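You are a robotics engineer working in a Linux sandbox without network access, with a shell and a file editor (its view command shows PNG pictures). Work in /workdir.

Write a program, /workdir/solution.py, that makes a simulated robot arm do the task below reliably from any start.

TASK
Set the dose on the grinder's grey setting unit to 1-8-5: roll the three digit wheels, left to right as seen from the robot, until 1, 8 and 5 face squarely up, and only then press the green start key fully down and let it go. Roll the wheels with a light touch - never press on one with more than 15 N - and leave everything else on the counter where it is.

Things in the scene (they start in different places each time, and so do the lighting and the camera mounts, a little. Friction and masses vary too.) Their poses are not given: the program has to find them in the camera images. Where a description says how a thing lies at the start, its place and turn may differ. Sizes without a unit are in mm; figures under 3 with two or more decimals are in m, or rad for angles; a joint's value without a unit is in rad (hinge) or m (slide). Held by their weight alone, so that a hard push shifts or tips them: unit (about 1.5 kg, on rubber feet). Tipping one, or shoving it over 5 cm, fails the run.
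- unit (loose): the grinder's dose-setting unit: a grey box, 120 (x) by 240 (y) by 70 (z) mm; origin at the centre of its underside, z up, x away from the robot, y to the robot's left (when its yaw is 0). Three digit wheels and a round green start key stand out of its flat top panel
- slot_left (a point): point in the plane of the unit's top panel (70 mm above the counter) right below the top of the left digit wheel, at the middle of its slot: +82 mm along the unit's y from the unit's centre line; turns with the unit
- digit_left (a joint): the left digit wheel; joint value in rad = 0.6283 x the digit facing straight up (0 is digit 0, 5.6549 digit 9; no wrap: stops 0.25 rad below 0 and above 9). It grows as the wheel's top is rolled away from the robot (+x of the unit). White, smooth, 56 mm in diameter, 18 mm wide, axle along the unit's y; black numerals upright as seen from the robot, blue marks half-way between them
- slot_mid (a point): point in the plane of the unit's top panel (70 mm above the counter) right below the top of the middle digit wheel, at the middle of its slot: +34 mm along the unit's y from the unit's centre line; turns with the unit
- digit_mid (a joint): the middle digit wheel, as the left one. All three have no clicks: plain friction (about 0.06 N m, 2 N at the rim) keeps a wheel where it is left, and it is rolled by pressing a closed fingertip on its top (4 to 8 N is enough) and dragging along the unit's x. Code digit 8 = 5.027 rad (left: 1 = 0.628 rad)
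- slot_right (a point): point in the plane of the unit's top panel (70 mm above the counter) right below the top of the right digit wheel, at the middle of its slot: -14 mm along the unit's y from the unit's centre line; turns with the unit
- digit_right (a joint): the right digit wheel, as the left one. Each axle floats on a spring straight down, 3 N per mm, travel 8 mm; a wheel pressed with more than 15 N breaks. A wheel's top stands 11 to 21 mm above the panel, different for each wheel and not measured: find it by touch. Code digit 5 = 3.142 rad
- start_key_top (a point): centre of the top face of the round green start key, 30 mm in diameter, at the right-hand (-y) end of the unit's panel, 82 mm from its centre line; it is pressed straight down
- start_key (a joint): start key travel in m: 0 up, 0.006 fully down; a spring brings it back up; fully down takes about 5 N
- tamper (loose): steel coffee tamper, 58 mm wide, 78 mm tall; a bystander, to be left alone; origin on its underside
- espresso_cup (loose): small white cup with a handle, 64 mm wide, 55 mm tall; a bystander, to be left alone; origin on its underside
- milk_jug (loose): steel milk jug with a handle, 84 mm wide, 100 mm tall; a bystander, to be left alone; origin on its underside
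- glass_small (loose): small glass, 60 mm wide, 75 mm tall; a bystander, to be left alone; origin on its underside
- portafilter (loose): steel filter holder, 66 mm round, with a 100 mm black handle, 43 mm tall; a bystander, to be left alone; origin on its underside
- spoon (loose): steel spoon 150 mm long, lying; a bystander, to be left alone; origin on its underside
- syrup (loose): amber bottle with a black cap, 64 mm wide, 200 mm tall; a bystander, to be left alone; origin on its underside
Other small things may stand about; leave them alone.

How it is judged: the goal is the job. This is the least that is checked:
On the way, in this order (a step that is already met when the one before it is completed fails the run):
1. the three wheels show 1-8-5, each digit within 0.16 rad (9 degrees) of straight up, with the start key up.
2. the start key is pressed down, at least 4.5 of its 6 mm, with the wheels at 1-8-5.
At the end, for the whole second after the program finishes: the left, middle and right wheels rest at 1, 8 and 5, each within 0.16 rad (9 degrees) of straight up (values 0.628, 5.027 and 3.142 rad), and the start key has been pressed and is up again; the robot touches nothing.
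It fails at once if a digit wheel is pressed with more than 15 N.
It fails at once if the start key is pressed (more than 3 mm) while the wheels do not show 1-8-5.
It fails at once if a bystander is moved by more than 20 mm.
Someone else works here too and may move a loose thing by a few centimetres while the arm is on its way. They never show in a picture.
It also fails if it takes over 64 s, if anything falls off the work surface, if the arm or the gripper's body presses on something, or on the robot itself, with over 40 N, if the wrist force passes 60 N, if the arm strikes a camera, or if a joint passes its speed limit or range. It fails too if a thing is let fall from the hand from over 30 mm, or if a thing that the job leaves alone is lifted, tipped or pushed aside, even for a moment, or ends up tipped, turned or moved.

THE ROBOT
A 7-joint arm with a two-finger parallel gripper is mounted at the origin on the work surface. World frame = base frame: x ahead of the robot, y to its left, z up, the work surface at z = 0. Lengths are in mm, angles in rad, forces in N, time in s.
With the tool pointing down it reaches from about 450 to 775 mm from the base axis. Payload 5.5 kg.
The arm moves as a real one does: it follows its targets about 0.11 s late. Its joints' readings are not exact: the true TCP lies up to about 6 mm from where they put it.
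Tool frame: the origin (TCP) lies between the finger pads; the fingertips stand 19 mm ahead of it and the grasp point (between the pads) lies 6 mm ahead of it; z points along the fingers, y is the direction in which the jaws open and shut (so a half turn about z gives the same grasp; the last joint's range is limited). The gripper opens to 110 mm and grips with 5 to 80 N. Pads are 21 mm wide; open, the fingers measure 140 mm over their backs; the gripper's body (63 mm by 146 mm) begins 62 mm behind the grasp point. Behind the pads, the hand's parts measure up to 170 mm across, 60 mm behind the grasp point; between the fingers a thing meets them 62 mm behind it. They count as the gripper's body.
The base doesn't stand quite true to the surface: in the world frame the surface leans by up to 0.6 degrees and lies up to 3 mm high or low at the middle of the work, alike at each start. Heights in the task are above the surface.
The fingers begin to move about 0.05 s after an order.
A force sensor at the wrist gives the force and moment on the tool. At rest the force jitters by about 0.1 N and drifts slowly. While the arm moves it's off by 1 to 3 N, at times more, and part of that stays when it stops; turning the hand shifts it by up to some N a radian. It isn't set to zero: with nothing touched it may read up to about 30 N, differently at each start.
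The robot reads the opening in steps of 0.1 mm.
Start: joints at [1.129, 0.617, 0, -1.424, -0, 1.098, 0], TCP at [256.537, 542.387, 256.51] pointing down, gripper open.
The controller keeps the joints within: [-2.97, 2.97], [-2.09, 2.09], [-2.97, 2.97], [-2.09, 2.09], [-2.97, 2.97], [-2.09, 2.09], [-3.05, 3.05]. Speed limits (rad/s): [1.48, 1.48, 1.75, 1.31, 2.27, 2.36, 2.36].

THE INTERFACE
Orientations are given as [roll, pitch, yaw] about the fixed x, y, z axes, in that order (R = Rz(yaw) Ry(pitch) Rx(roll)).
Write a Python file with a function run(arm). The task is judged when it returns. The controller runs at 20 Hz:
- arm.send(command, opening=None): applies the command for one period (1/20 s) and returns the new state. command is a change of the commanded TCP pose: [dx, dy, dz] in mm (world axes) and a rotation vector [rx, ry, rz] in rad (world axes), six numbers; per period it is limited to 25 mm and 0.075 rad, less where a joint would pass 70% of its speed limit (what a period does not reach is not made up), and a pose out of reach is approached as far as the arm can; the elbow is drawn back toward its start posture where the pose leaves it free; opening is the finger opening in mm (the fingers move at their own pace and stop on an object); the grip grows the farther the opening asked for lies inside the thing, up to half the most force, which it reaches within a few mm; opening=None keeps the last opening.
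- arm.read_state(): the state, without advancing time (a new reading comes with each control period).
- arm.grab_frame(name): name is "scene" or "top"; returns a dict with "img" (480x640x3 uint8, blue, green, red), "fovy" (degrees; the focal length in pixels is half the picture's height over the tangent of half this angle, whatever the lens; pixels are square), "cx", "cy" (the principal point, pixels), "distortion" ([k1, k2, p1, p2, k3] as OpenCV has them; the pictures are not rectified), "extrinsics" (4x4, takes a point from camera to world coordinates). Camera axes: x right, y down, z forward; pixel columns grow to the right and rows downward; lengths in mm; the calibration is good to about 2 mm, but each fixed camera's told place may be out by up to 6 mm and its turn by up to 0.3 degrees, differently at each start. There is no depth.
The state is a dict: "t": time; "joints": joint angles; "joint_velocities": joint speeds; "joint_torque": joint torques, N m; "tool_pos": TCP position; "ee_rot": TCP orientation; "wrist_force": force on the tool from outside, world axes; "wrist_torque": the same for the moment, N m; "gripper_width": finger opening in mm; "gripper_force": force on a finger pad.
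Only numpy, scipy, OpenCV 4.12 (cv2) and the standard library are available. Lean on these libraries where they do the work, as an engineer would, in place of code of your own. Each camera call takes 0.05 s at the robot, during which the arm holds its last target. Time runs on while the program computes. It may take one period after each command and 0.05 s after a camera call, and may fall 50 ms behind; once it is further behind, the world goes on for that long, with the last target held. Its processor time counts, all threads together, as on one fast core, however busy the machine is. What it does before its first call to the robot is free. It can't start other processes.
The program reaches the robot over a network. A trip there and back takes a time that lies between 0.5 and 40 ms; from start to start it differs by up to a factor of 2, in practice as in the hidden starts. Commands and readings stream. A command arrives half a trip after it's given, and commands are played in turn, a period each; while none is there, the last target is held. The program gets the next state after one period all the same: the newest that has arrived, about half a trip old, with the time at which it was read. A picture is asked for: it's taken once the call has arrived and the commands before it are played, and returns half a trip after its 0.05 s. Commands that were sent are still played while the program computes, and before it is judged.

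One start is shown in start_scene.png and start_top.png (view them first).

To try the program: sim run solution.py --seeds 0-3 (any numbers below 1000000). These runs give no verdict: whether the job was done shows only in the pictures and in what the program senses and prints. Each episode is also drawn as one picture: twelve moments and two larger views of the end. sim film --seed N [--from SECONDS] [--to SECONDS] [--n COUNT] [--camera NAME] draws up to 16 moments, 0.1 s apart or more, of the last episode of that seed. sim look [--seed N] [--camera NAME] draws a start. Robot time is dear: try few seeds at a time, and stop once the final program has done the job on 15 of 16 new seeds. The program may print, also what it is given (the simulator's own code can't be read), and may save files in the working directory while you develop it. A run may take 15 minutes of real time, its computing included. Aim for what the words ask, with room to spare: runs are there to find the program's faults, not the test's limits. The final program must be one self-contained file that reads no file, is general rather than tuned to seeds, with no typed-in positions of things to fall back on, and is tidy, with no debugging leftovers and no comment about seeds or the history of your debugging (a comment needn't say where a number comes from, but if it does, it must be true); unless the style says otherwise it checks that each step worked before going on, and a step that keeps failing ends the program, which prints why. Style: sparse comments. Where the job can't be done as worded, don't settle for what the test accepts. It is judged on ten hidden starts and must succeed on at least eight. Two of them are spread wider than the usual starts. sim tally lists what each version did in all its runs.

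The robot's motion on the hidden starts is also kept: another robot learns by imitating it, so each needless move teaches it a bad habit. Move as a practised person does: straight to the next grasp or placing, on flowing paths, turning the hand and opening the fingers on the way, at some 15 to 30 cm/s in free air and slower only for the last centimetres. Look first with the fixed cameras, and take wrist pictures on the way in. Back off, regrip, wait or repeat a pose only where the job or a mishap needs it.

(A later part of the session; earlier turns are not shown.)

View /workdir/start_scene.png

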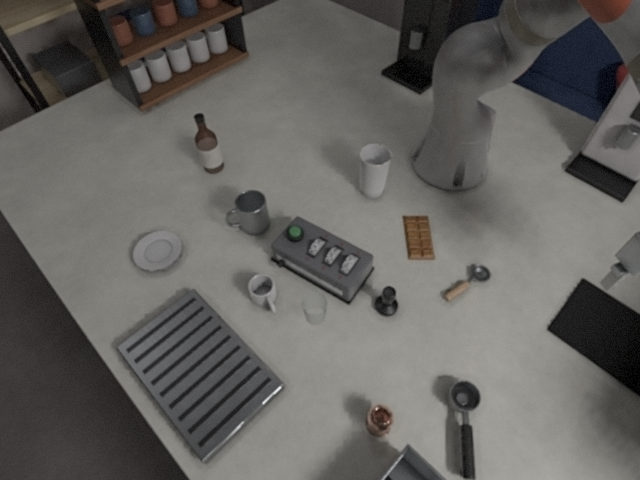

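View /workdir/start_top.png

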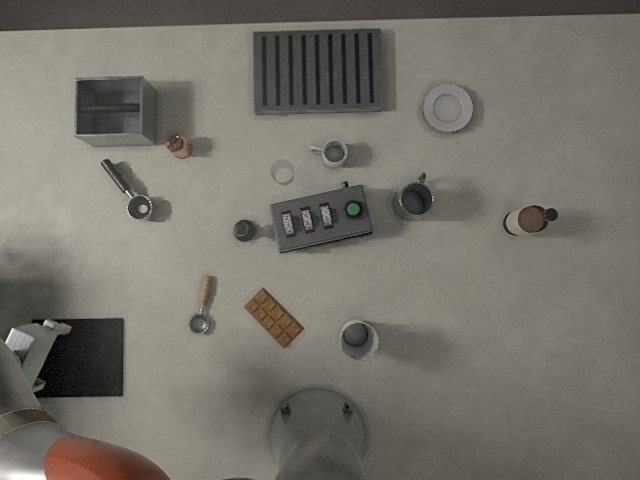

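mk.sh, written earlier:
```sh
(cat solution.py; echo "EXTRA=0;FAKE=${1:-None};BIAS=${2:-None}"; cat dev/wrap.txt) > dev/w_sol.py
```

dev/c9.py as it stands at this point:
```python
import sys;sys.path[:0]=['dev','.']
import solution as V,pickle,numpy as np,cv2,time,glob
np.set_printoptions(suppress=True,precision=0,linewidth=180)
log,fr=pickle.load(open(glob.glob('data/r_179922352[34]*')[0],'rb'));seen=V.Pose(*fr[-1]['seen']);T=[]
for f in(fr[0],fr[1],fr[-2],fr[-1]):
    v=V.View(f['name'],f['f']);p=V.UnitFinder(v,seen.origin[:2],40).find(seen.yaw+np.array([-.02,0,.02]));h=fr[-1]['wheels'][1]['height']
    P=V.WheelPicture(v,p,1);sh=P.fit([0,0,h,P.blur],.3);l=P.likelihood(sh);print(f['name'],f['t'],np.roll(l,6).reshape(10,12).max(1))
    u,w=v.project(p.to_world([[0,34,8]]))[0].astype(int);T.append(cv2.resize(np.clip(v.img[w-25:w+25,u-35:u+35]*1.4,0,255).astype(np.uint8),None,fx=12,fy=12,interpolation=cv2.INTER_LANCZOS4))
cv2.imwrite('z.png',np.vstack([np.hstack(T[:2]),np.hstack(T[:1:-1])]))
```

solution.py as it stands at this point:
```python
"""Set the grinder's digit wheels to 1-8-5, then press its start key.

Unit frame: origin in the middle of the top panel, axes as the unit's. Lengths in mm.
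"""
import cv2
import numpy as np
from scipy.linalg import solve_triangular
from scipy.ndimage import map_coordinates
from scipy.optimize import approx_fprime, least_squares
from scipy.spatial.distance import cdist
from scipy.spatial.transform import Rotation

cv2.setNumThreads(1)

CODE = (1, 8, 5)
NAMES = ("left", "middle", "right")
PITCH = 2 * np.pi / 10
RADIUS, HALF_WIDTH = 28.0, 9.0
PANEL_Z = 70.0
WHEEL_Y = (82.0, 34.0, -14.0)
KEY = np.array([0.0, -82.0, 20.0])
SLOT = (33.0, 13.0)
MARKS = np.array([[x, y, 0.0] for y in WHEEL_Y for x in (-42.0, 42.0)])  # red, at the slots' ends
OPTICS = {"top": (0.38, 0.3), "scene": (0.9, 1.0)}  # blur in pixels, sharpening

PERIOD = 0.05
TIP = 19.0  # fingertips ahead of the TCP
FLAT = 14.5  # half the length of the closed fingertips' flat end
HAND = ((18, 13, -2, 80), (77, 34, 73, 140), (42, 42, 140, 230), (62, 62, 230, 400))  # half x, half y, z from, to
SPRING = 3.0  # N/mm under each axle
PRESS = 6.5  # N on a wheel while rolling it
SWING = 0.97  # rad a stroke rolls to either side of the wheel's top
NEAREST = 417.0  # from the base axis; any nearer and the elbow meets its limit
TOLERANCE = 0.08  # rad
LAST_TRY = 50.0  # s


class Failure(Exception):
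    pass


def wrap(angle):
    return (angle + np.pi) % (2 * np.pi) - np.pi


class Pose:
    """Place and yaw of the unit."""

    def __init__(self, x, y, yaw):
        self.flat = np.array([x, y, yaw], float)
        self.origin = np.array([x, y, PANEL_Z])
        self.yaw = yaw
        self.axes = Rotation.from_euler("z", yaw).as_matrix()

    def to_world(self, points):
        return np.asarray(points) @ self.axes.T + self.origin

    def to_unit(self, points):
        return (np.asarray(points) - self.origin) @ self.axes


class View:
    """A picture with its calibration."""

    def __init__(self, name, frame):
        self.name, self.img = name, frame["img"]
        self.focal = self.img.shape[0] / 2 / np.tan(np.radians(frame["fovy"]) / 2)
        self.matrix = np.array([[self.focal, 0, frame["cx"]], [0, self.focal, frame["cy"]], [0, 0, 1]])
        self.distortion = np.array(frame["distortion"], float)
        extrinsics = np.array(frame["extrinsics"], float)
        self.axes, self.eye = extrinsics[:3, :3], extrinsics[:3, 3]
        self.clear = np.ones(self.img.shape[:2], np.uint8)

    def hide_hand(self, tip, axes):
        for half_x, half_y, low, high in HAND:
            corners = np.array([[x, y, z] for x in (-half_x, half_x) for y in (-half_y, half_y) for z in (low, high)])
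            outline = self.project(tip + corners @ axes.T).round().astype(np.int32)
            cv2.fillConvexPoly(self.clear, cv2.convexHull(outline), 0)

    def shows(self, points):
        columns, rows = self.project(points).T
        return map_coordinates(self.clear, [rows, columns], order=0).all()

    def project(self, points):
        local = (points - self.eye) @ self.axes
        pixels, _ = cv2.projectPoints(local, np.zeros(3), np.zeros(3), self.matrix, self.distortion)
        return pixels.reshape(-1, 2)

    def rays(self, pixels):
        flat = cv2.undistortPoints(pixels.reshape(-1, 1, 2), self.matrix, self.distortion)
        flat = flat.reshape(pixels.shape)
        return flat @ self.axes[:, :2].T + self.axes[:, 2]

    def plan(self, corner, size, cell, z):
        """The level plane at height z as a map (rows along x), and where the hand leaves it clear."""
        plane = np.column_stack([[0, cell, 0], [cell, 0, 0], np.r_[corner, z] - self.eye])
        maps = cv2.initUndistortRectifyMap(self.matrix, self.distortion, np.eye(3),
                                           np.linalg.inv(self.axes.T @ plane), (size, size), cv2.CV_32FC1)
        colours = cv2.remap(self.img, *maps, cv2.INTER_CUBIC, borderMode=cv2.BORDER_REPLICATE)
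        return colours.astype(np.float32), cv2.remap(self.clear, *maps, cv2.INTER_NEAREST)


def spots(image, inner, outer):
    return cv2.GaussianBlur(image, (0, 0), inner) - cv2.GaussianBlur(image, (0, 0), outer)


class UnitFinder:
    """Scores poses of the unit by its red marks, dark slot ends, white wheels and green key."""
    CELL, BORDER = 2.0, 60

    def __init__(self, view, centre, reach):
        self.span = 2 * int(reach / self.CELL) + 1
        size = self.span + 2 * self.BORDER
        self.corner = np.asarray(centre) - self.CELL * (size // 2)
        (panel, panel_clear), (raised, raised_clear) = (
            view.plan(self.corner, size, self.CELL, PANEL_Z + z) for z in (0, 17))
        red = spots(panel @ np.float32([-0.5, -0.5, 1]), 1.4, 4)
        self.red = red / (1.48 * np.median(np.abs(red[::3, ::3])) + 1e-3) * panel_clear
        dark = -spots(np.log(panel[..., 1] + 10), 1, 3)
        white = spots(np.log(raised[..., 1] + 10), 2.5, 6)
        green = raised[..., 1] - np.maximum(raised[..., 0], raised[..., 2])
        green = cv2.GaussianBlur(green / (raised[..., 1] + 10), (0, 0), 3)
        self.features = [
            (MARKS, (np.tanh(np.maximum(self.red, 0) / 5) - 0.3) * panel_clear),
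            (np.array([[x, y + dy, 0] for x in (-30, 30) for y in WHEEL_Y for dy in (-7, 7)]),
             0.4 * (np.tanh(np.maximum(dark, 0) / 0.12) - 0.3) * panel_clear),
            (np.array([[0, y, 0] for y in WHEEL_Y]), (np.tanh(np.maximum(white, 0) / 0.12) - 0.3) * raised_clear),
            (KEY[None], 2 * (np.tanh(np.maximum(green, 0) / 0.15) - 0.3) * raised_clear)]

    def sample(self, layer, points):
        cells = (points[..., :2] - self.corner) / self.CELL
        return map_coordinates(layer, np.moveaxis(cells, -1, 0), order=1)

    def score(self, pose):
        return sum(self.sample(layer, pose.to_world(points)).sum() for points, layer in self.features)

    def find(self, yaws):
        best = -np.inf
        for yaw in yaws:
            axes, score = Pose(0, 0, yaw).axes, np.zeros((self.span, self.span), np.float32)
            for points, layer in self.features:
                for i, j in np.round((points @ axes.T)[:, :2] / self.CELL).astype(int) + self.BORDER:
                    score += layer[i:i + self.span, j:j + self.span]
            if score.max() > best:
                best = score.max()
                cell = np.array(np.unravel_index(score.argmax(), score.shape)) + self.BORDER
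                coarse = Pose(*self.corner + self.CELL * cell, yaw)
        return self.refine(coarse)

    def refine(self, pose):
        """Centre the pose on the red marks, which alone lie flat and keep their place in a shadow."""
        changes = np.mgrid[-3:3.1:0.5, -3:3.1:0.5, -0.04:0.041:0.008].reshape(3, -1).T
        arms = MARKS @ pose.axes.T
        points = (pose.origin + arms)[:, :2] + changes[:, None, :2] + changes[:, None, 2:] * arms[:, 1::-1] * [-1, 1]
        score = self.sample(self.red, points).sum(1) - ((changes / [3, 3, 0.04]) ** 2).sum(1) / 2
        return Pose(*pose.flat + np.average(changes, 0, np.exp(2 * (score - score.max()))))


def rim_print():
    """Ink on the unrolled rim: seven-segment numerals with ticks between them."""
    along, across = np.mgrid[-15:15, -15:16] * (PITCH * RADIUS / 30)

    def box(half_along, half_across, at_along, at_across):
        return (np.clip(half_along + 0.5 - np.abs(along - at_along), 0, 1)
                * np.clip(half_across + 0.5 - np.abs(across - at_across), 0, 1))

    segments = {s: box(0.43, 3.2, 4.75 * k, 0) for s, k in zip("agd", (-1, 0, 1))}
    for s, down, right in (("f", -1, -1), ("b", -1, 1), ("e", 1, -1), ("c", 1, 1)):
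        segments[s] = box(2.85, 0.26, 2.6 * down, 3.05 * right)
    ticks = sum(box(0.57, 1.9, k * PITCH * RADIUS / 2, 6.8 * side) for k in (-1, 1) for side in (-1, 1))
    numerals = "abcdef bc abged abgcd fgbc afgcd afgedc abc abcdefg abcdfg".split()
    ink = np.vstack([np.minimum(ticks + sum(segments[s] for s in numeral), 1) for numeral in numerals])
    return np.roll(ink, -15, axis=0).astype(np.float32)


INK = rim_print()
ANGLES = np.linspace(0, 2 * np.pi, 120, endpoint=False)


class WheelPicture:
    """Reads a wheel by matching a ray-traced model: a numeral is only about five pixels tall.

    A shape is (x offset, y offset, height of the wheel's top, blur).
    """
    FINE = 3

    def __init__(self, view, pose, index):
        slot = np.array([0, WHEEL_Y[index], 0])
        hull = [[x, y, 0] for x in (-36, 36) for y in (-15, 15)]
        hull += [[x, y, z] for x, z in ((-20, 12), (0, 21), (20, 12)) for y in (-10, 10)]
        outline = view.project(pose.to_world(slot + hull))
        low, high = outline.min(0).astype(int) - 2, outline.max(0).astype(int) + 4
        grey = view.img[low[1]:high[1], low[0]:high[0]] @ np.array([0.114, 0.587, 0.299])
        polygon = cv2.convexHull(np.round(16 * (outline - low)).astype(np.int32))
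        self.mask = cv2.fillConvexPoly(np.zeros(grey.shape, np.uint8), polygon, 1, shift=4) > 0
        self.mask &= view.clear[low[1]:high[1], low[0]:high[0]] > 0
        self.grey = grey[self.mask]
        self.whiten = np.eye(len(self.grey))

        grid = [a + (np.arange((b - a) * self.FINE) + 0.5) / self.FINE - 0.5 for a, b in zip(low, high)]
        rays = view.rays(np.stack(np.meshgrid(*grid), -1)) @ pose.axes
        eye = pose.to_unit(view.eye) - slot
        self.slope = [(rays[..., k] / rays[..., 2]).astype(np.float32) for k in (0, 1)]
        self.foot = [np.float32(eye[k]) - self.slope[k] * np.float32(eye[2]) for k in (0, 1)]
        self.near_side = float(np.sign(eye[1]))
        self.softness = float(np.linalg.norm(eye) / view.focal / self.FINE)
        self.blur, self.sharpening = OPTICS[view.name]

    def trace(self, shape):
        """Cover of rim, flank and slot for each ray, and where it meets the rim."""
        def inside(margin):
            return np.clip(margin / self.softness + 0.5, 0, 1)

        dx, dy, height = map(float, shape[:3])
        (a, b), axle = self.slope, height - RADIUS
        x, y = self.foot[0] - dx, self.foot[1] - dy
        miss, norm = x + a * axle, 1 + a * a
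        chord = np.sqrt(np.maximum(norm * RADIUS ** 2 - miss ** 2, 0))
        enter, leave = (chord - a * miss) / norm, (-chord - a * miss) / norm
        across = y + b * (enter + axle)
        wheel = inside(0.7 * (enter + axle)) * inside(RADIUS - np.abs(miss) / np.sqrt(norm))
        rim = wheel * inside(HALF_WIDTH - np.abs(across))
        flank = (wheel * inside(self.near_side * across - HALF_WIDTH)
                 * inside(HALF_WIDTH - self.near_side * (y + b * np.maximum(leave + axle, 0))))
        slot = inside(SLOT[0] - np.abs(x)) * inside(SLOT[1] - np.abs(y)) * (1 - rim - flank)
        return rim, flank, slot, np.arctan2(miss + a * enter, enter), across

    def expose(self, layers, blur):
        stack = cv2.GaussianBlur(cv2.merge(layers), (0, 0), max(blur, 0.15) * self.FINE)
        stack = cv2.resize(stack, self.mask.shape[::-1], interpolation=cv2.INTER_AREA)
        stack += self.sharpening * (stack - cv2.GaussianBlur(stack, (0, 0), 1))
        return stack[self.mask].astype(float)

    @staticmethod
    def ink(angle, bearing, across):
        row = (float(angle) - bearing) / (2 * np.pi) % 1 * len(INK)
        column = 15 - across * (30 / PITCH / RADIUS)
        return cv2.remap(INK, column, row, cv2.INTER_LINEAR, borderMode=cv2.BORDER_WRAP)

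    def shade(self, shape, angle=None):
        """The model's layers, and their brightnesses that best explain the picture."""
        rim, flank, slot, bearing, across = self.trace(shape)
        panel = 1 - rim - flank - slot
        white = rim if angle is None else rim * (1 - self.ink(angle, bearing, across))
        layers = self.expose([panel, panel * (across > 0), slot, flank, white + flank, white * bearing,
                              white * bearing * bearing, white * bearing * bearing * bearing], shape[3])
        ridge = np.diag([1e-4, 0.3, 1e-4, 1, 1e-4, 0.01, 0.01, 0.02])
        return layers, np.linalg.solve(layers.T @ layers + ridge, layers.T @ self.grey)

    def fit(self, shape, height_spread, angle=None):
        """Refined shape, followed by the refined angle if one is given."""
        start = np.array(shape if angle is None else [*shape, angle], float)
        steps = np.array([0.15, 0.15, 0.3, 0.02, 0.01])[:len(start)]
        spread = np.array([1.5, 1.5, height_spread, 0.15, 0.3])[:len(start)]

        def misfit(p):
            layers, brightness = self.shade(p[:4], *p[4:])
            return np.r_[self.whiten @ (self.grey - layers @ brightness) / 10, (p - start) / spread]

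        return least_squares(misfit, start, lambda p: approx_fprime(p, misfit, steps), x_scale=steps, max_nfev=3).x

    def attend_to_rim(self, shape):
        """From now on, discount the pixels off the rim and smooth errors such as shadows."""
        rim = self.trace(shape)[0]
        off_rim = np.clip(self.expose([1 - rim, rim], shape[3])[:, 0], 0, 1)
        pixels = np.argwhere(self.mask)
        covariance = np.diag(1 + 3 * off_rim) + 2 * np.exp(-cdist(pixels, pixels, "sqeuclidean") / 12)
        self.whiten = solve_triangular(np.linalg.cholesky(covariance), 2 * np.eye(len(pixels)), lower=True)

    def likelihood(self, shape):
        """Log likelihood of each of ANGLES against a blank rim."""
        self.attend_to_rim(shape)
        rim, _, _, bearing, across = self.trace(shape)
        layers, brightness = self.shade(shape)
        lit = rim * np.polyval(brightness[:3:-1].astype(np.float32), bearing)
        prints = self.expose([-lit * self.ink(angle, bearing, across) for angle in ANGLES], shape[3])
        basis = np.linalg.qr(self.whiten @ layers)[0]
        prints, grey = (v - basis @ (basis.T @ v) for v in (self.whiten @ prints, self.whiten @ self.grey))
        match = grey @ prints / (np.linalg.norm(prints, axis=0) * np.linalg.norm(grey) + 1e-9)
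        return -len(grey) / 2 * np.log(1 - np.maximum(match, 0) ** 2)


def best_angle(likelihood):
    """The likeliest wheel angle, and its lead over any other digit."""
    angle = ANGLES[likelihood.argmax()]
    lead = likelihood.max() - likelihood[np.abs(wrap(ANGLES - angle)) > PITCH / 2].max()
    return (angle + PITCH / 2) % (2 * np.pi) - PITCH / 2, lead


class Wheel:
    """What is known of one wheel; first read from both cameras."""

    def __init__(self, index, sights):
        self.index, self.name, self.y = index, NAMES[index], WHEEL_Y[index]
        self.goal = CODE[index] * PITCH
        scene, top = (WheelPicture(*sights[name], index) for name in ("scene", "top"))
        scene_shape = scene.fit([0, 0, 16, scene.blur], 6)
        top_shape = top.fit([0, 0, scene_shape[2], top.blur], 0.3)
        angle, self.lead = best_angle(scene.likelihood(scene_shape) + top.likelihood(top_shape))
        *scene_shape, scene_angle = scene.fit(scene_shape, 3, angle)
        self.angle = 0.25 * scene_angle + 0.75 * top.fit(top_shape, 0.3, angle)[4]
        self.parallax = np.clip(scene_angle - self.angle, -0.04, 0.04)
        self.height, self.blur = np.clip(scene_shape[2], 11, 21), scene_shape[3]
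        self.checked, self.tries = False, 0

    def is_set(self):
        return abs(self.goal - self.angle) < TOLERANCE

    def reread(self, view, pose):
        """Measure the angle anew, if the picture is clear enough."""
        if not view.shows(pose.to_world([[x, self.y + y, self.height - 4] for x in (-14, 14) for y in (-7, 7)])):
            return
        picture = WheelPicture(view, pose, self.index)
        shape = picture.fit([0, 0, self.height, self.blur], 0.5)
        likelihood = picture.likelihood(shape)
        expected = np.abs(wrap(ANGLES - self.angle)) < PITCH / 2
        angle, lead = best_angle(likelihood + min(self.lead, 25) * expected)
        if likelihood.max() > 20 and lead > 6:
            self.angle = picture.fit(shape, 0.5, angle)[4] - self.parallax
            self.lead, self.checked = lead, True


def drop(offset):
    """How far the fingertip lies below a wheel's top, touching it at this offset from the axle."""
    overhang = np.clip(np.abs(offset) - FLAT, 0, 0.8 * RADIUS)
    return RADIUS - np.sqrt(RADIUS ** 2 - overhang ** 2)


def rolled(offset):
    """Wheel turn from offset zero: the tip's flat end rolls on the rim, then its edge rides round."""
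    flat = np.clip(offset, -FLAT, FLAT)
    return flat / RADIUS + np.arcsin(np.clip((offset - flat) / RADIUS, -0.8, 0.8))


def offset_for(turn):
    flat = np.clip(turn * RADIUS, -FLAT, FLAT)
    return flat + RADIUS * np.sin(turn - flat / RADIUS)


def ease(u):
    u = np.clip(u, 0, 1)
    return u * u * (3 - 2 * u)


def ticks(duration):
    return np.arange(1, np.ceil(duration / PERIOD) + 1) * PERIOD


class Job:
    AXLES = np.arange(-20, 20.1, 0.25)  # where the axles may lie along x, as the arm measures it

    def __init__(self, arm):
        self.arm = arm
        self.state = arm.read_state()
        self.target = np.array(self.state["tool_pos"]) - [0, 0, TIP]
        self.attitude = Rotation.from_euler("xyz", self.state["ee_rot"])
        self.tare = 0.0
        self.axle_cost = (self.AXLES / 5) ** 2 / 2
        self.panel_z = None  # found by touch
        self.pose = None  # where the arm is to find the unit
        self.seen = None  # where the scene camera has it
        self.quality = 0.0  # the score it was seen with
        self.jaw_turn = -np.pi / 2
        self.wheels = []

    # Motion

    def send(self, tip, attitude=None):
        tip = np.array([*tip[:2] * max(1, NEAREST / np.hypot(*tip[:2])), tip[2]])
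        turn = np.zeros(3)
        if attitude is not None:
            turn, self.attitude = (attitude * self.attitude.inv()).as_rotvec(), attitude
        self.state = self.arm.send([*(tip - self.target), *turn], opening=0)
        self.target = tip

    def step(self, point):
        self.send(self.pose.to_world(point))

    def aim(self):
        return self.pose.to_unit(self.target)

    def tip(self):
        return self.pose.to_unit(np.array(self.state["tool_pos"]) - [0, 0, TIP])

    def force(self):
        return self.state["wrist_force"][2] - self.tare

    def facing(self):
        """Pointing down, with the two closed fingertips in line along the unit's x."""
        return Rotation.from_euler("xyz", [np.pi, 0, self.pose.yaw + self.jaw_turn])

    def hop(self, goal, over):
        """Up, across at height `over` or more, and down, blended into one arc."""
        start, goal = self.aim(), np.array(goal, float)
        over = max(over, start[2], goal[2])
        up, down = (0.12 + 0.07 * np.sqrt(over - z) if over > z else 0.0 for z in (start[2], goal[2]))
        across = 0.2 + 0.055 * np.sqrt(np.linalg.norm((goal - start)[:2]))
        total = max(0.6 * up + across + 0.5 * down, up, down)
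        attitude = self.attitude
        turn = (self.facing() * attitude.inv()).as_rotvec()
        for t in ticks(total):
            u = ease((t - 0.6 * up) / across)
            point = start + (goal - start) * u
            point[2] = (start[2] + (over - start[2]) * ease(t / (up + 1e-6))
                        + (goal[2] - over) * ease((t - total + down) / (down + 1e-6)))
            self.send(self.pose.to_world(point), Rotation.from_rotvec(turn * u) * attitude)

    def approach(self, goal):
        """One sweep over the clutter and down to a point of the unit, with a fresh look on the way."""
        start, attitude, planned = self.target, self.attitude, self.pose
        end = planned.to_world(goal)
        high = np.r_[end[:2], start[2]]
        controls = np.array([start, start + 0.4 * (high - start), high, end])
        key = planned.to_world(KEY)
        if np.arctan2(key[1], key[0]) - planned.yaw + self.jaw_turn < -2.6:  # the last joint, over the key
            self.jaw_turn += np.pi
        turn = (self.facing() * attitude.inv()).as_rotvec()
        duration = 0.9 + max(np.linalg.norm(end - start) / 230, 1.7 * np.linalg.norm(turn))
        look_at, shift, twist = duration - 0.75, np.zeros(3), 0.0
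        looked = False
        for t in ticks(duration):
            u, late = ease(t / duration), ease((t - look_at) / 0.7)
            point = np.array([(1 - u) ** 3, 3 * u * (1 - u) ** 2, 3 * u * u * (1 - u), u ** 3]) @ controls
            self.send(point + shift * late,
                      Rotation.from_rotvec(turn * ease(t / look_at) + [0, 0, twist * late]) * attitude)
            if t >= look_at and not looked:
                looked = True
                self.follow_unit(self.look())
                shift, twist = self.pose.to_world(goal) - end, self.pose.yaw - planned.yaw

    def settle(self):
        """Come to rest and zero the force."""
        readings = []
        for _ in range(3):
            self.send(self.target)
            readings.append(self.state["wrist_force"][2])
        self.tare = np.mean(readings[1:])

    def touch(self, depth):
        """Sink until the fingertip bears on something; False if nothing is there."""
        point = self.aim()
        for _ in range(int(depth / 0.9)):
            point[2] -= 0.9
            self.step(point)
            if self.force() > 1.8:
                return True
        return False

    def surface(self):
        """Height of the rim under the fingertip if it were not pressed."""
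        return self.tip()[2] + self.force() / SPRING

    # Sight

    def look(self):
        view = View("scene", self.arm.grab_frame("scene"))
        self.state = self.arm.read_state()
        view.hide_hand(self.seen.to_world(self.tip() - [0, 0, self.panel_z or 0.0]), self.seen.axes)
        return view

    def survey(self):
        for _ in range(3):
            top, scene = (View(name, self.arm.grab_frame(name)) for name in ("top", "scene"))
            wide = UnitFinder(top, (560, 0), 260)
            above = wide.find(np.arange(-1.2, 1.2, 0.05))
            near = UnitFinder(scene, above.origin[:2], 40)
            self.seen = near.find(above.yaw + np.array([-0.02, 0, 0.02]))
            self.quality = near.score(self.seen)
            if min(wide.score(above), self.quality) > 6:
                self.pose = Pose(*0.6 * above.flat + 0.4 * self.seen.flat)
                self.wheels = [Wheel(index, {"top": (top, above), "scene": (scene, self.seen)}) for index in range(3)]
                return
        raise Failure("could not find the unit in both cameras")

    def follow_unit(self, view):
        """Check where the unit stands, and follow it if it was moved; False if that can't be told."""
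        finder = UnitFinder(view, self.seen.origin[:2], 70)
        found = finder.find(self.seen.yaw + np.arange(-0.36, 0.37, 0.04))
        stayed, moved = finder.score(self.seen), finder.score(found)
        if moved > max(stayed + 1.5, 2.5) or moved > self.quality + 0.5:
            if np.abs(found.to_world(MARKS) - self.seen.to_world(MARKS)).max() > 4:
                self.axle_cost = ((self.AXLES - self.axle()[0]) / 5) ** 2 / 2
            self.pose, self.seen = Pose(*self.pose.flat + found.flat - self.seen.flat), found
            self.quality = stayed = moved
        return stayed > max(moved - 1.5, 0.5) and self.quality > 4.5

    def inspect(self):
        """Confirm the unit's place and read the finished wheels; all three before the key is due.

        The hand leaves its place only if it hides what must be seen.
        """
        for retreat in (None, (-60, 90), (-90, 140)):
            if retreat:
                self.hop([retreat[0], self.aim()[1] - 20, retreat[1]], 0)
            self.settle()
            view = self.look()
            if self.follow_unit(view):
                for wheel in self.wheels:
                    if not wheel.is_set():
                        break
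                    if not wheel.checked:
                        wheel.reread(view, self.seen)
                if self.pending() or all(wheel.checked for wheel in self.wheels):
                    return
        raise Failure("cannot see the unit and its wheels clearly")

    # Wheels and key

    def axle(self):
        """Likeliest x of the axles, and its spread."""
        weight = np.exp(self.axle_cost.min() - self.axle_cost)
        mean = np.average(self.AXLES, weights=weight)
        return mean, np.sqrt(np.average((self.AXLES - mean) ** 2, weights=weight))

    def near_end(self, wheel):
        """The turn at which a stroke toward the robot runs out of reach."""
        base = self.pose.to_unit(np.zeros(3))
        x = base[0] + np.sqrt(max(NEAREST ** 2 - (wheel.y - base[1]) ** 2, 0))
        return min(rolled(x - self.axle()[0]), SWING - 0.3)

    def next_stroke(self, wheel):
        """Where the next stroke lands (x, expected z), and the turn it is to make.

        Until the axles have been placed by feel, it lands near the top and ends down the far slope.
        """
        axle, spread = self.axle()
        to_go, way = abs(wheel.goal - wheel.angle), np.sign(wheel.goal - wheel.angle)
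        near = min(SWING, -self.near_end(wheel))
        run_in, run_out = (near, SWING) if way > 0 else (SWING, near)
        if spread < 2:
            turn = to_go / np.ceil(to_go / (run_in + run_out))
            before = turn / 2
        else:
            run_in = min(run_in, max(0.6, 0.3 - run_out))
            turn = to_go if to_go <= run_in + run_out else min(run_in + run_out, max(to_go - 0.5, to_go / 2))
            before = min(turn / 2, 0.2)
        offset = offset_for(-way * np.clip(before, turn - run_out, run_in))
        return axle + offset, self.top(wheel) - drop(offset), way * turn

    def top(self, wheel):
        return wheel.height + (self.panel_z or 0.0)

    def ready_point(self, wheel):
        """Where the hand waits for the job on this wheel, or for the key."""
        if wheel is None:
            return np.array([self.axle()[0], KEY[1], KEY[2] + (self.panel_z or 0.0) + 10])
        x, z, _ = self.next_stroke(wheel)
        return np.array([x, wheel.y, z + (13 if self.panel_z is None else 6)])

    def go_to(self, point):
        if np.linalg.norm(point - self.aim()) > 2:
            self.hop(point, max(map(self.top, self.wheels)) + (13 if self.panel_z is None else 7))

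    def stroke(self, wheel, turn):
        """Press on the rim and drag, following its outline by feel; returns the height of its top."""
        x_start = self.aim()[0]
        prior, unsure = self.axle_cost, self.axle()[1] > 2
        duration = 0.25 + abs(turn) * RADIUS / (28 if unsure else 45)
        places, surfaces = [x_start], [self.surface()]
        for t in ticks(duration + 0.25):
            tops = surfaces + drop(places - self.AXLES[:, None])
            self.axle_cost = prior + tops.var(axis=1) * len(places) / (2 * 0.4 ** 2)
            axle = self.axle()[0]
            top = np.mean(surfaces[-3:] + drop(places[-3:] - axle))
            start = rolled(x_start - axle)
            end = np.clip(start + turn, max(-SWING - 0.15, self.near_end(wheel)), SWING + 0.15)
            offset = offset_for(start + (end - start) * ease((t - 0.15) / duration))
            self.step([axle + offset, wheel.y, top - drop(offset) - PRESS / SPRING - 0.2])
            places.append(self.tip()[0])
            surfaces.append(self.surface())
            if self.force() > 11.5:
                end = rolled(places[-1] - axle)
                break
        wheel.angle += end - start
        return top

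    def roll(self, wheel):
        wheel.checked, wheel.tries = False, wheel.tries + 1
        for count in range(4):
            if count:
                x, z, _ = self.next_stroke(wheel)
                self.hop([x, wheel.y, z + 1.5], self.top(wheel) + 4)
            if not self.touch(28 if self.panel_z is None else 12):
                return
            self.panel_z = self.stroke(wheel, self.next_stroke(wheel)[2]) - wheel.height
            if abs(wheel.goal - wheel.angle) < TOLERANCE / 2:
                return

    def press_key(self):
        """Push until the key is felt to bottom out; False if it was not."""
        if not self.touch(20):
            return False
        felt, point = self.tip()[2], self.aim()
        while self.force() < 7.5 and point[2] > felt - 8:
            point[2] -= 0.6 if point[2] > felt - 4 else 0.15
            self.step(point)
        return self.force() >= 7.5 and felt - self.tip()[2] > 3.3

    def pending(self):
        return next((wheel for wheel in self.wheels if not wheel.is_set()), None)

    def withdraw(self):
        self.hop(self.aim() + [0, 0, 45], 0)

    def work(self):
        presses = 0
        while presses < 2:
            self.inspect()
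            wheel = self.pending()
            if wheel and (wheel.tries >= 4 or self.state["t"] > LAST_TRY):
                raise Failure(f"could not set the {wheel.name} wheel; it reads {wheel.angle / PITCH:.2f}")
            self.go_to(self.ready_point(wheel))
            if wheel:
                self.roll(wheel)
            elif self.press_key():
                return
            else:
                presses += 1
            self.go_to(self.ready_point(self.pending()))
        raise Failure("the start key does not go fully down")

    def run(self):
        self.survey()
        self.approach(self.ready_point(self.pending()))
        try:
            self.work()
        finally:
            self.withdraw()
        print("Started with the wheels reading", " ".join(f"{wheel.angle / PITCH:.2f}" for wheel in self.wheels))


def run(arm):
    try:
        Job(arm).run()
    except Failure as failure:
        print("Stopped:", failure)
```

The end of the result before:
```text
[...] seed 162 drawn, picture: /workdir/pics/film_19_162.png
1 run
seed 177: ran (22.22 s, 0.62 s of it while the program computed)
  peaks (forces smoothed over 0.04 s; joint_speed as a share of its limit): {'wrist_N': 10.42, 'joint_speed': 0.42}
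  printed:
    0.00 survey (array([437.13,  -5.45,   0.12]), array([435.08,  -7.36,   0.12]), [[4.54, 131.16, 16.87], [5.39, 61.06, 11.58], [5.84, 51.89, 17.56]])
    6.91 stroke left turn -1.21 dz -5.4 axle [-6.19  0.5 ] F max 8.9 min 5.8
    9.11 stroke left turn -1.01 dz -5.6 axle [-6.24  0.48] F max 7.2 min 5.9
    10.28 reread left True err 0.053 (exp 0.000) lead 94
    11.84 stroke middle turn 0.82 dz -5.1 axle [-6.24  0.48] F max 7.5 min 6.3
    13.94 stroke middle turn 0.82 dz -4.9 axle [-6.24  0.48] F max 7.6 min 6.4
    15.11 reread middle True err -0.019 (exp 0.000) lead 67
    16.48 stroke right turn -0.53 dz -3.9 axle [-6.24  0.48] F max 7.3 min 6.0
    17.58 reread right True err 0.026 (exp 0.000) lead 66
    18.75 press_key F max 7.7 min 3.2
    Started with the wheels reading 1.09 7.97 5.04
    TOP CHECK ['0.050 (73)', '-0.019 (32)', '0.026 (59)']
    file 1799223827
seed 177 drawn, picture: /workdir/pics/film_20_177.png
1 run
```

```bash
cd /workdir; python3 - <<'E'
s=open('solution.py').read()
def rep(a,b):
    global s
    assert s.count(a)==1,(a,s.count(a));s=s.replace(a,b)
rep("UnitFinder(top, (560, 0), 260)","UnitFinder(top, *SEARCH_AREA)")
rep("# blur in pixels, sharpening\n","# blur in pixels, sharpening\nSEARCH_AREA = (580.0, 0.0), 300.0  # centre and half width of the counter ahead of the robot\n")
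rep("            if min(wide.score(above), self.quality) > 6:\n","            agree = np.linalg.norm(above.origin - self.seen.origin) < 28\n            if agree and min(wide.score(above), self.quality) > 6:\n")
open('solution.py','w').write(s)
E
sim run solution.py --seeds 1000-1007
```

```text
seed 1000: ran (21.78 s, 0.61 s of it while the program computed)
  peaks (forces smoothed over 0.04 s; joint_speed as a share of its limit): {'wrist_N': 10.42, 'joint_speed': 0.39}
  printed:
    Started with the wheels reading 1.04 7.97 5.02
seed 1001: ran (20.2 s, 0.6 s of it while the program computed)
  peaks (forces smoothed over 0.04 s; joint_speed as a share of its limit): {'wrist_N': 10.04, 'joint_speed': 0.42}
  printed:
    Started with the wheels reading 1.03 7.97 5.03
seed 1002: ran (17.13 s, 0.51 s of it while the program computed)
  peaks (forces smoothed over 0.04 s; joint_speed as a share of its limit): {'wrist_N': 11.25, 'joint_speed': 0.42}
  printed:
    Started with the wheels reading 1.00 8.04 5.04
seed 1003: ran (17.87 s, 0.57 s of it while the program computed)
  peaks (forces smoothed over 0.04 s; joint_speed as a share of its limit): {'wrist_N': 11.58, 'joint_speed': 0.42}
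  printed:
    Started with the wheels reading 1.03 8.03 5.07
seed 1004: ran (19.37 s, 0.47 s of it while the program computed)
  peaks (forces smoothed over 0.04 s; joint_speed as a share of its limit): {'wrist_N': 11.37, 'joint_speed': 0.4}
  printed:
    Started with the wheels reading 1.07 8.06 4.98
seed 1005: ran (16.42 s, 0.53 s of it while the program computed)
  peaks (forces smoothed over 0.04 s; joint_speed as a share of its limit): {'wrist_N': 11.52, 'joint_speed': 0.35}
  printed:
    Started with the wheels reading 1.00 8.02 5.09
seed 1006: ran (18.88 s, 0.51 s of it while the program computed)
  peaks (forces smoothed over 0.04 s; joint_speed as a share of its limit): {'wrist_N': 10.95, 'joint_speed': 0.37}
  printed:
    Started with the wheels reading 1.02 8.04 5.04
seed 1007: ran (16.32 s, 0.6 s of it while the program computed)
  peaks (forces smoothed over 0.04 s; joint_speed as a share of its limit): {'wrist_N': 14.37, 'joint_speed': 0.33}
  printed:
    Started with the wheels reading 0.97 8.02 5.07
seed 1000 drawn, picture: /workdir/pics/film_28_1000.png
seed 1001 drawn, picture: /workdir/pics/film_28_1001.png
seed 1002 drawn, picture: /workdir/pics/film_28_1002.png
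seed 1003 drawn, picture: /workdir/pics/film_28_1003.png
seed 1004 drawn, picture: /workdir/pics/film_28_1004.png
seed 1005 drawn, picture: /workdir/pics/film_28_1005.png
seed 1006 drawn, picture: /workdir/pics/film_28_1006.png
seed 1007 drawn, picture: /workdir/pics/film_28_1007.png
8 run
```

```bash
cd /workdir; sim run solution.py --seeds 1008-1015; sim tally
```

View /workdir/pics/film_28_1007.png

```text
seed 1008: ran (17.97 s, 0.71 s of it while the program computed)
  peaks (forces smoothed over 0.04 s; joint_speed as a share of its limit): {'wrist_N': 10.79, 'joint_speed': 0.37}
  printed:
    Started with the wheels reading 0.98 8.00 5.01
seed 1009: ran (19.28 s, 0.55 s of it while the program computed)
  peaks (forces smoothed over 0.04 s; joint_speed as a share of its limit): {'wrist_N': 11.07, 'joint_speed': 0.44}
  printed:
    Started with the wheels reading 1.02 8.03 5.00
seed 1010: ran (17.16 s, 0.44 s of it while the program computed)
  peaks (forces smoothed over 0.04 s; joint_speed as a share of its limit): {'wrist_N': 11.16, 'joint_speed': 0.54}
  printed:
    Started with the wheels reading 1.01 8.02 5.03
seed 1011: ran (19.57 s, 0.76 s of it while the program computed)
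  peaks (forces smoothed over 0.04 s; joint_speed as a share of its limit): {'wrist_N': 12.12, 'joint_speed': 0.36}
  printed:
    Started with the wheels reading 0.98 7.97 5.03
seed 1012: ran (18.05 s, 0.54 s of it while the program computed)
  peaks (forces smoothed over 0.04 s; joint_speed as a share of its limit): {'wrist_N': 12.36, 'joint_speed': 0.39}
  printed:
    Started with the wheels reading 1.02 8.02 5.08
seed 1013: ran (17.87 s, 0.51 s of it while the program computed)
  peaks (forces smoothed over 0.04 s; joint_speed as a share of its limit): {'wrist_N': 10.76, 'joint_speed': 0.44}
  printed:
    Started with the wheels reading 1.00 7.98 4.97
seed 1014: ran (19.44 s, 0.63 s of it while the program computed)
  peaks (forces smoothed over 0.04 s; joint_speed as a share of its limit): {'wrist_N': 11.43, 'joint_speed': 0.38}
  printed:
    Started with the wheels reading 1.03 7.97 5.04
seed 1015: ran (19.89 s, 0.53 s of it while the program computed)
  peaks (forces smoothed over 0.04 s; joint_speed as a share of its limit): {'wrist_N': 19.84, 'joint_speed': 0.38}
  printed:
    Started with the wheels reading 1.01 8.08 5.06
seed 1008 drawn, picture: /workdir/pics/film_36_1008.png
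seed 1009 drawn, picture: /workdir/pics/film_36_1009.png
seed 1010 drawn, picture: /workdir/pics/film_36_1010.png
seed 1011 drawn, picture: /workdir/pics/film_36_1011.png
seed 1012 drawn, picture: /workdir/pics/film_36_1012.png
seed 1013 drawn, picture: /workdir/pics/film_36_1013.png
seed 1014 drawn, picture: /workdir/pics/film_36_1014.png
seed 1015 drawn, picture: /workdir/pics/film_36_1015.png
8 run
version 1, dev/grab.py: 4 runs, on seeds 0-3; peak wrist force 0 N, highest fall 0 mm, largest shift of a thing to be left alone 0 mm
version 2, dev/e1.py: 1 runs, on seeds 0; peak wrist force 12 N, highest fall 0 mm, largest shift of a thing to be left alone 0 mm
version 3, dev/w_sol.py: 3 runs, on seeds 1-3; peak wrist force 36 N, highest fall 0 mm, largest shift of a thing to be left alone 0 mm
version 4, dev/w_sol.py: 6 runs, on seeds 4-7,135,156; peak wrist force 13 N, highest fall 0 mm, largest shift of a thing to be left alone 0 mm
version 5, dev/w_sol.py: 1 runs, on seeds 8; peak wrist force 12 N, highest fall 0 mm, largest shift of a thing to be left alone 0 mm
version 6, dev/w_sol.py: 1 runs, on seeds 9; peak wrist force 10 N, highest fall 0 mm, largest shift of a thing to be left alone 0 mm
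version 7, dev/w_sol.py: 1 runs, on seeds 147; peak wrist force 11 N, highest fall 0 mm, largest shift of a thing to be left alone 0 mm
version 8, dev/w_sol.py: 1 runs, on seeds 177; peak wrist force 14 N, highest fall 0 mm, largest shift of a thing to be left alone 0 mm
version 9, dev/w_sol.py: 1 runs, on seeds 162; peak wrist force 10 N, highest fall 0 mm, largest shift of a thing to be left alone 0 mm
version 10, dev/w_sol.py: 1 runs, on seeds 177; peak wrist force 10 N, highest fall 0 mm, largest shift of a thing to be left alone 0 mm
version 11, solution.py as it stands: 16 runs, on seeds 1000-1015; peak wrist force 20 N, highest fall 0 mm, largest shift of a thing to be left alone 0 mm
```

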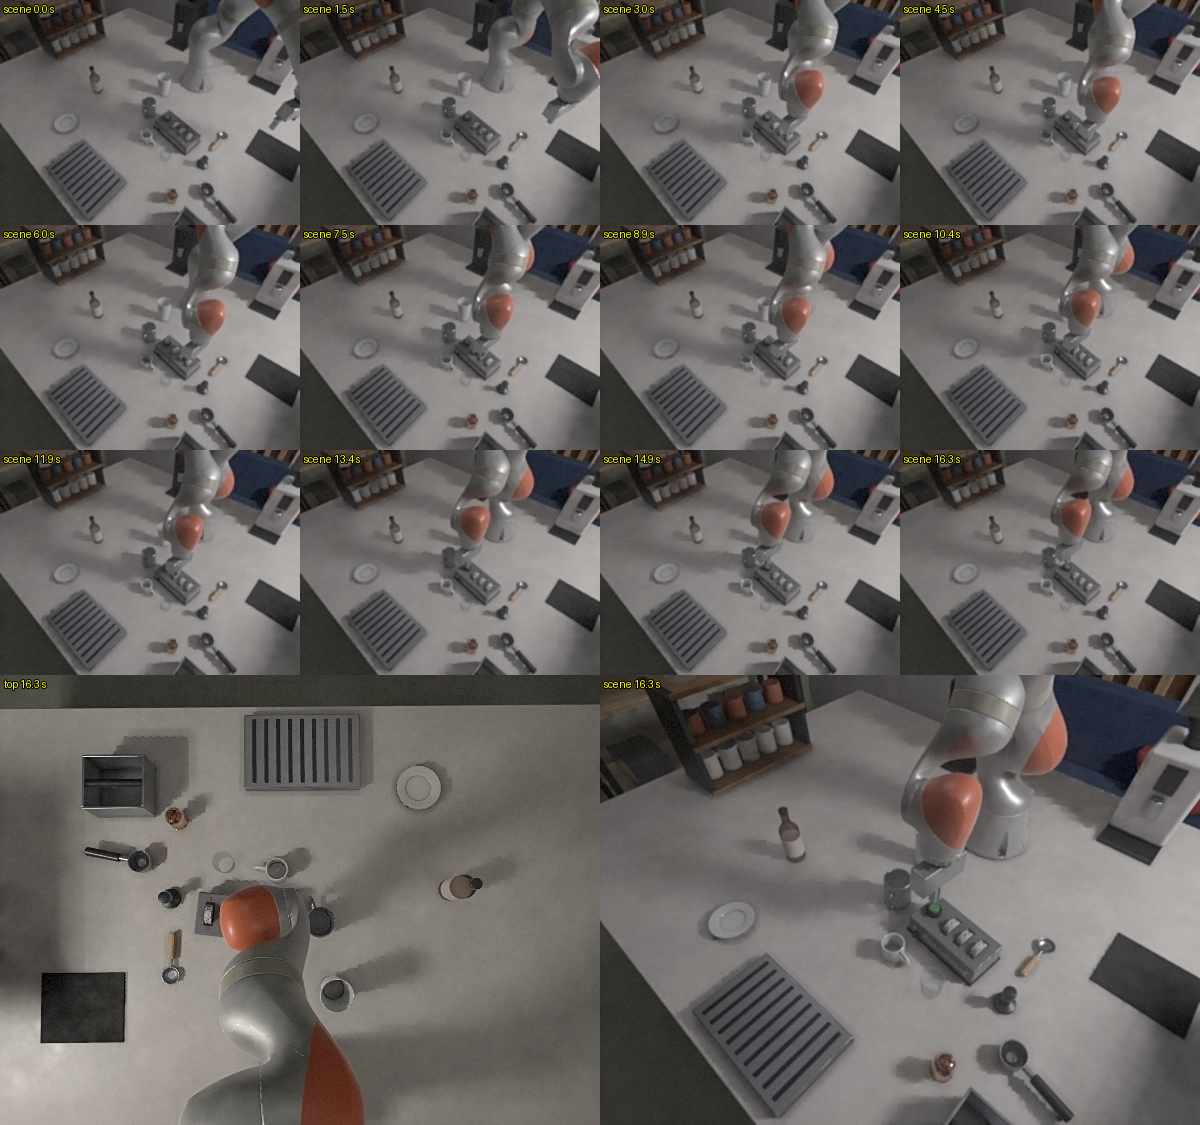

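```bash
cd /workdir; sh dev/mk.sh; sim run dev/w_sol.py --seeds 1015; sim run dev/w_sol.py --seeds 1007; python3 - <<'E'
import pickle,glob,numpy as np
np.set_printoptions(suppress=True,precision=1,linewidth=200)
for p in sorted(glob.glob('/workdir/data/r_*'))[-2:]:
    log,fr=pickle.load(open(p,'rb'));F=np.array([l[1]['wrist_force'][2]-l[2] for l in log]);k=90+F[90:].argmax()
    for c,s,t,q in log[k-18:k+5]:print('%.2f cmd %.2f z %.2f F %.1f'%(s['t'],c[2]-70,s['tool_pos'][2]-89,s['wrist_force'][2]-t))
    print()
E
```

```text
seed 1015: ran (21.67 s, 0.65 s of it while the program computed)
  peaks (forces smoothed over 0.04 s; joint_speed as a share of its limit): {'wrist_N': 11.82, 'joint_speed': 0.38}
  printed:
    0.00 survey (array([488.62, -32.74,  -0.67]), array([490.03, -35.63,  -0.67]), [[4.55, 43.42, 18.09], [5.02, 76.79, 18.13], [3.83, 62.97, 17.69]])
    7.71 stroke left turn -1.57 dz -5.3 axle [5.47 0.27] F max 7.5 min 5.2
    9.81 stroke left turn -0.71 dz -5.4 axle [5.47 0.27] F max 6.9 min 5.9
    10.97 reread left True err 0.006 (exp 0.000) lead 41
    13.18 stroke middle turn 1.87 dz -5.8 axle [4.72 0.2 ] F max 7.4 min 4.3
    14.35 reread middle True err 0.052 (exp 0.000) lead 22
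    15.75 stroke right turn 0.74 dz -4.2 axle [4.72 0.2 ] F max 7.2 min 6.4
    16.87 reread right True err 0.029 (exp 0.000) lead 55
    18.12 press_key F max 8.9 min 2.9
    Started with the wheels reading 1.01 8.08 5.05
    TOP CHECK ['-0.024 (26)', '0.034 (28)', '-0.011 (18)']
    file 1799224059
seed 1015 drawn, picture: /workdir/pics/film_37_1015.png
1 run
seed 1007: ran (17.89 s, 0.72 s of it while the program computed)
  peaks (forces smoothed over 0.04 s; joint_speed as a share of its limit): {'wrist_N': 14.37, 'joint_speed': 0.33}
  printed:
    0.00 survey (array([463.82, 159.51,  -0.12]), array([468.34, 162.83,  -0.12]), [[2.85, 92.75, 19.45], [6.41, 69.11, 14.72], [6.37, 47.09, 18.85]])
    6.32 stroke left turn -1.16 dz -5.9 axle [1.51 0.37] F max 6.9 min 5.1
    7.53 reread left True err -0.016 (exp 0.000) lead 56
    9.22 stroke middle turn 1.00 dz -4.5 axle [1.51 0.37] F max 7.5 min 6.1
    10.39 reread middle True err 0.014 (exp 0.000) lead 50
    12.07 stroke right turn -0.86 dz -5.2 axle [1.51 0.37] F max 7.2 min 5.8
    13.18 reread right True err 0.043 (exp 0.000) lead 52
    14.40 press_key F max 11.2 min 3.3
    Started with the wheels reading 0.97 8.02 5.07
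    TOP CHECK ['-0.029 (9)', '-0.013 (7)', '1.284 (5)']
    file 1799224090
seed 1007 drawn, picture: /workdir/pics/film_38_1007.png
1 run
17.27 cmd 18.58 z 20.76 F 0.6
17.32 cmd 17.68 z 19.86 F 0.2
17.37 cmd 16.78 z 18.95 F 0.1
17.42 cmd 15.88 z 18.06 F 0.1
17.47 cmd 14.98 z 17.17 F 2.2
17.52 cmd 14.38 z 16.27 F 2.7
17.57 cmd 13.78 z 15.45 F 3.1
17.62 cmd 13.18 z 14.75 F 2.9
17.67 cmd 12.58 z 14.10 F 3.7
17.72 cmd 12.43 z 13.49 F 4.0
17.77 cmd 12.28 z 12.99 F 4.1
17.82 cmd 12.13 z 12.65 F 4.1
17.87 cmd 11.98 z 12.44 F 4.6
17.92 cmd 11.83 z 12.27 F 4.5
17.97 cmd 11.68 z 12.11 F 5.0
18.02 cmd 11.53 z 11.96 F 4.8
18.07 cmd 11.38 z 11.80 F 5.1
18.12 cmd 11.23 z 11.67 F 8.9
18.17 cmd 12.15 z 11.58 F 13.4
18.22 cmd 14.68 z 11.67 F 8.5
18.27 cmd 18.49 z 12.42 F 3.3
18.32 cmd 23.25 z 14.40 F 2.0
18.37 cmd 28.64 z 17.57 F 1.1

13.55 cmd 19.45 z 21.61 F 0.1
13.60 cmd 18.55 z 20.71 F 0.2
13.65 cmd 17.65 z 19.81 F 0.0
13.70 cmd 16.75 z 18.92 F -0.2
13.75 cmd 15.85 z 18.01 F -0.2
13.80 cmd 14.95 z 17.12 F -0.2
13.85 cmd 14.05 z 16.23 F 1.3
13.90 cmd 13.15 z 15.33 F 2.0
13.95 cmd 12.55 z 14.45 F 2.5
14.00 cmd 11.95 z 13.62 F 3.0
14.05 cmd 11.35 z 12.91 F 3.3
14.10 cmd 10.75 z 12.26 F 3.8
14.15 cmd 10.60 z 11.64 F 4.6
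14.20 cmd 10.45 z 11.14 F 4.0
14.25 cmd 10.30 z 10.82 F 4.6
14.30 cmd 10.15 z 10.60 F 4.6
14.35 cmd 10.00 z 10.44 F 6.5
14.40 cmd 9.85 z 10.32 F 11.2
14.45 cmd 10.76 z 10.22 F 15.6
14.50 cmd 13.29 z 10.33 F 11.0
14.55 cmd 17.10 z 11.07 F 3.2
14.60 cmd 21.87 z 13.00 F 1.7
14.65 cmd 27.26 z 16.19 F 0.2
```

```bash
cd /workdir; sed -e "s/r_179922352\[34\]\*/r_17992240[89]*/; s/\[1\]\['height'\]/[2]['height']/; s/WheelPicture(v,p,1)/WheelPicture(v,p,2)/" dev/c9.py > dev/c10.py; python3 dev/c10.py
(cat solution.py; cat <<'E'

def run(arm):
    peak={};phase=['wheels'];send=Job.send;pk=Job.press_key
    def s(self,*a):
        send(self,*a)
        if self.tare:peak[phase[0]]=max(peak.get(phase[0],0),round(float(self.force()),1))
    def p(self):
        phase[0]='key';return pk(self)
    Job.send,Job.press_key=s,p
    Job(arm).run();print(peak)
E
) > dev/pk.py; sim run dev/pk.py --seeds 1015
```

View /workdir/z.png

```text
top 0.0 [ 59.  31.  61.  55.  56.  95. 101.  38.  76.  80.]
scene 0.0 [ 90.  42.  57.  66.  40.  52. 108.  46.  58.  77.]
scene 13.1167 [ 50.  18.  66.  49.  46. 105.  60.  38.  79.  71.]
top 16.4 [46. 59. 68. 40. 50. 87. 45. 93. 74. 77.]
seed 1015: ran (20.09 s, 0.57 s of it while the program computed)
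  peaks (forces smoothed over 0.04 s; joint_speed as a share of its limit): {'wrist_N': 12.41, 'joint_speed': 0.38}
  printed:
    Started with the wheels reading 1.01 8.08 5.06
    {'wheels': 7.8, 'key': 13.1}
seed 1015 drawn, picture: /workdir/pics/film_39_1015.png
1 run
```

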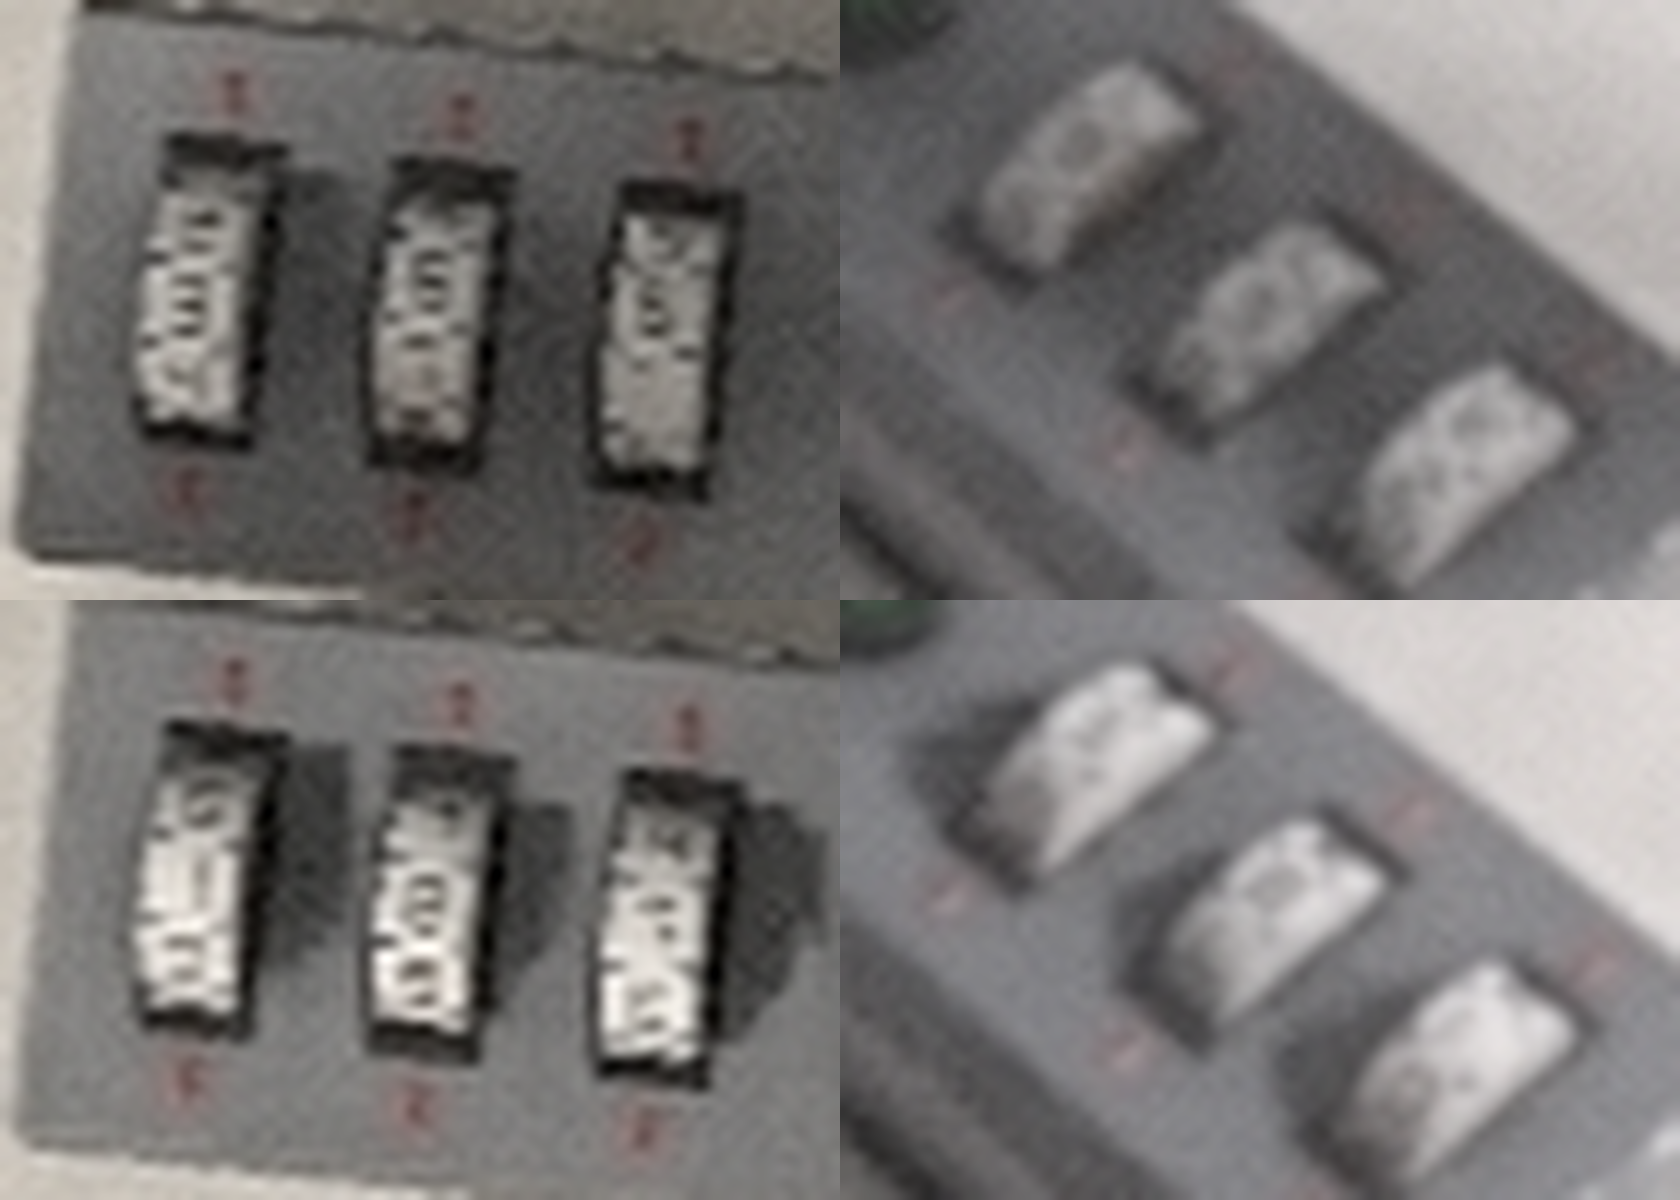

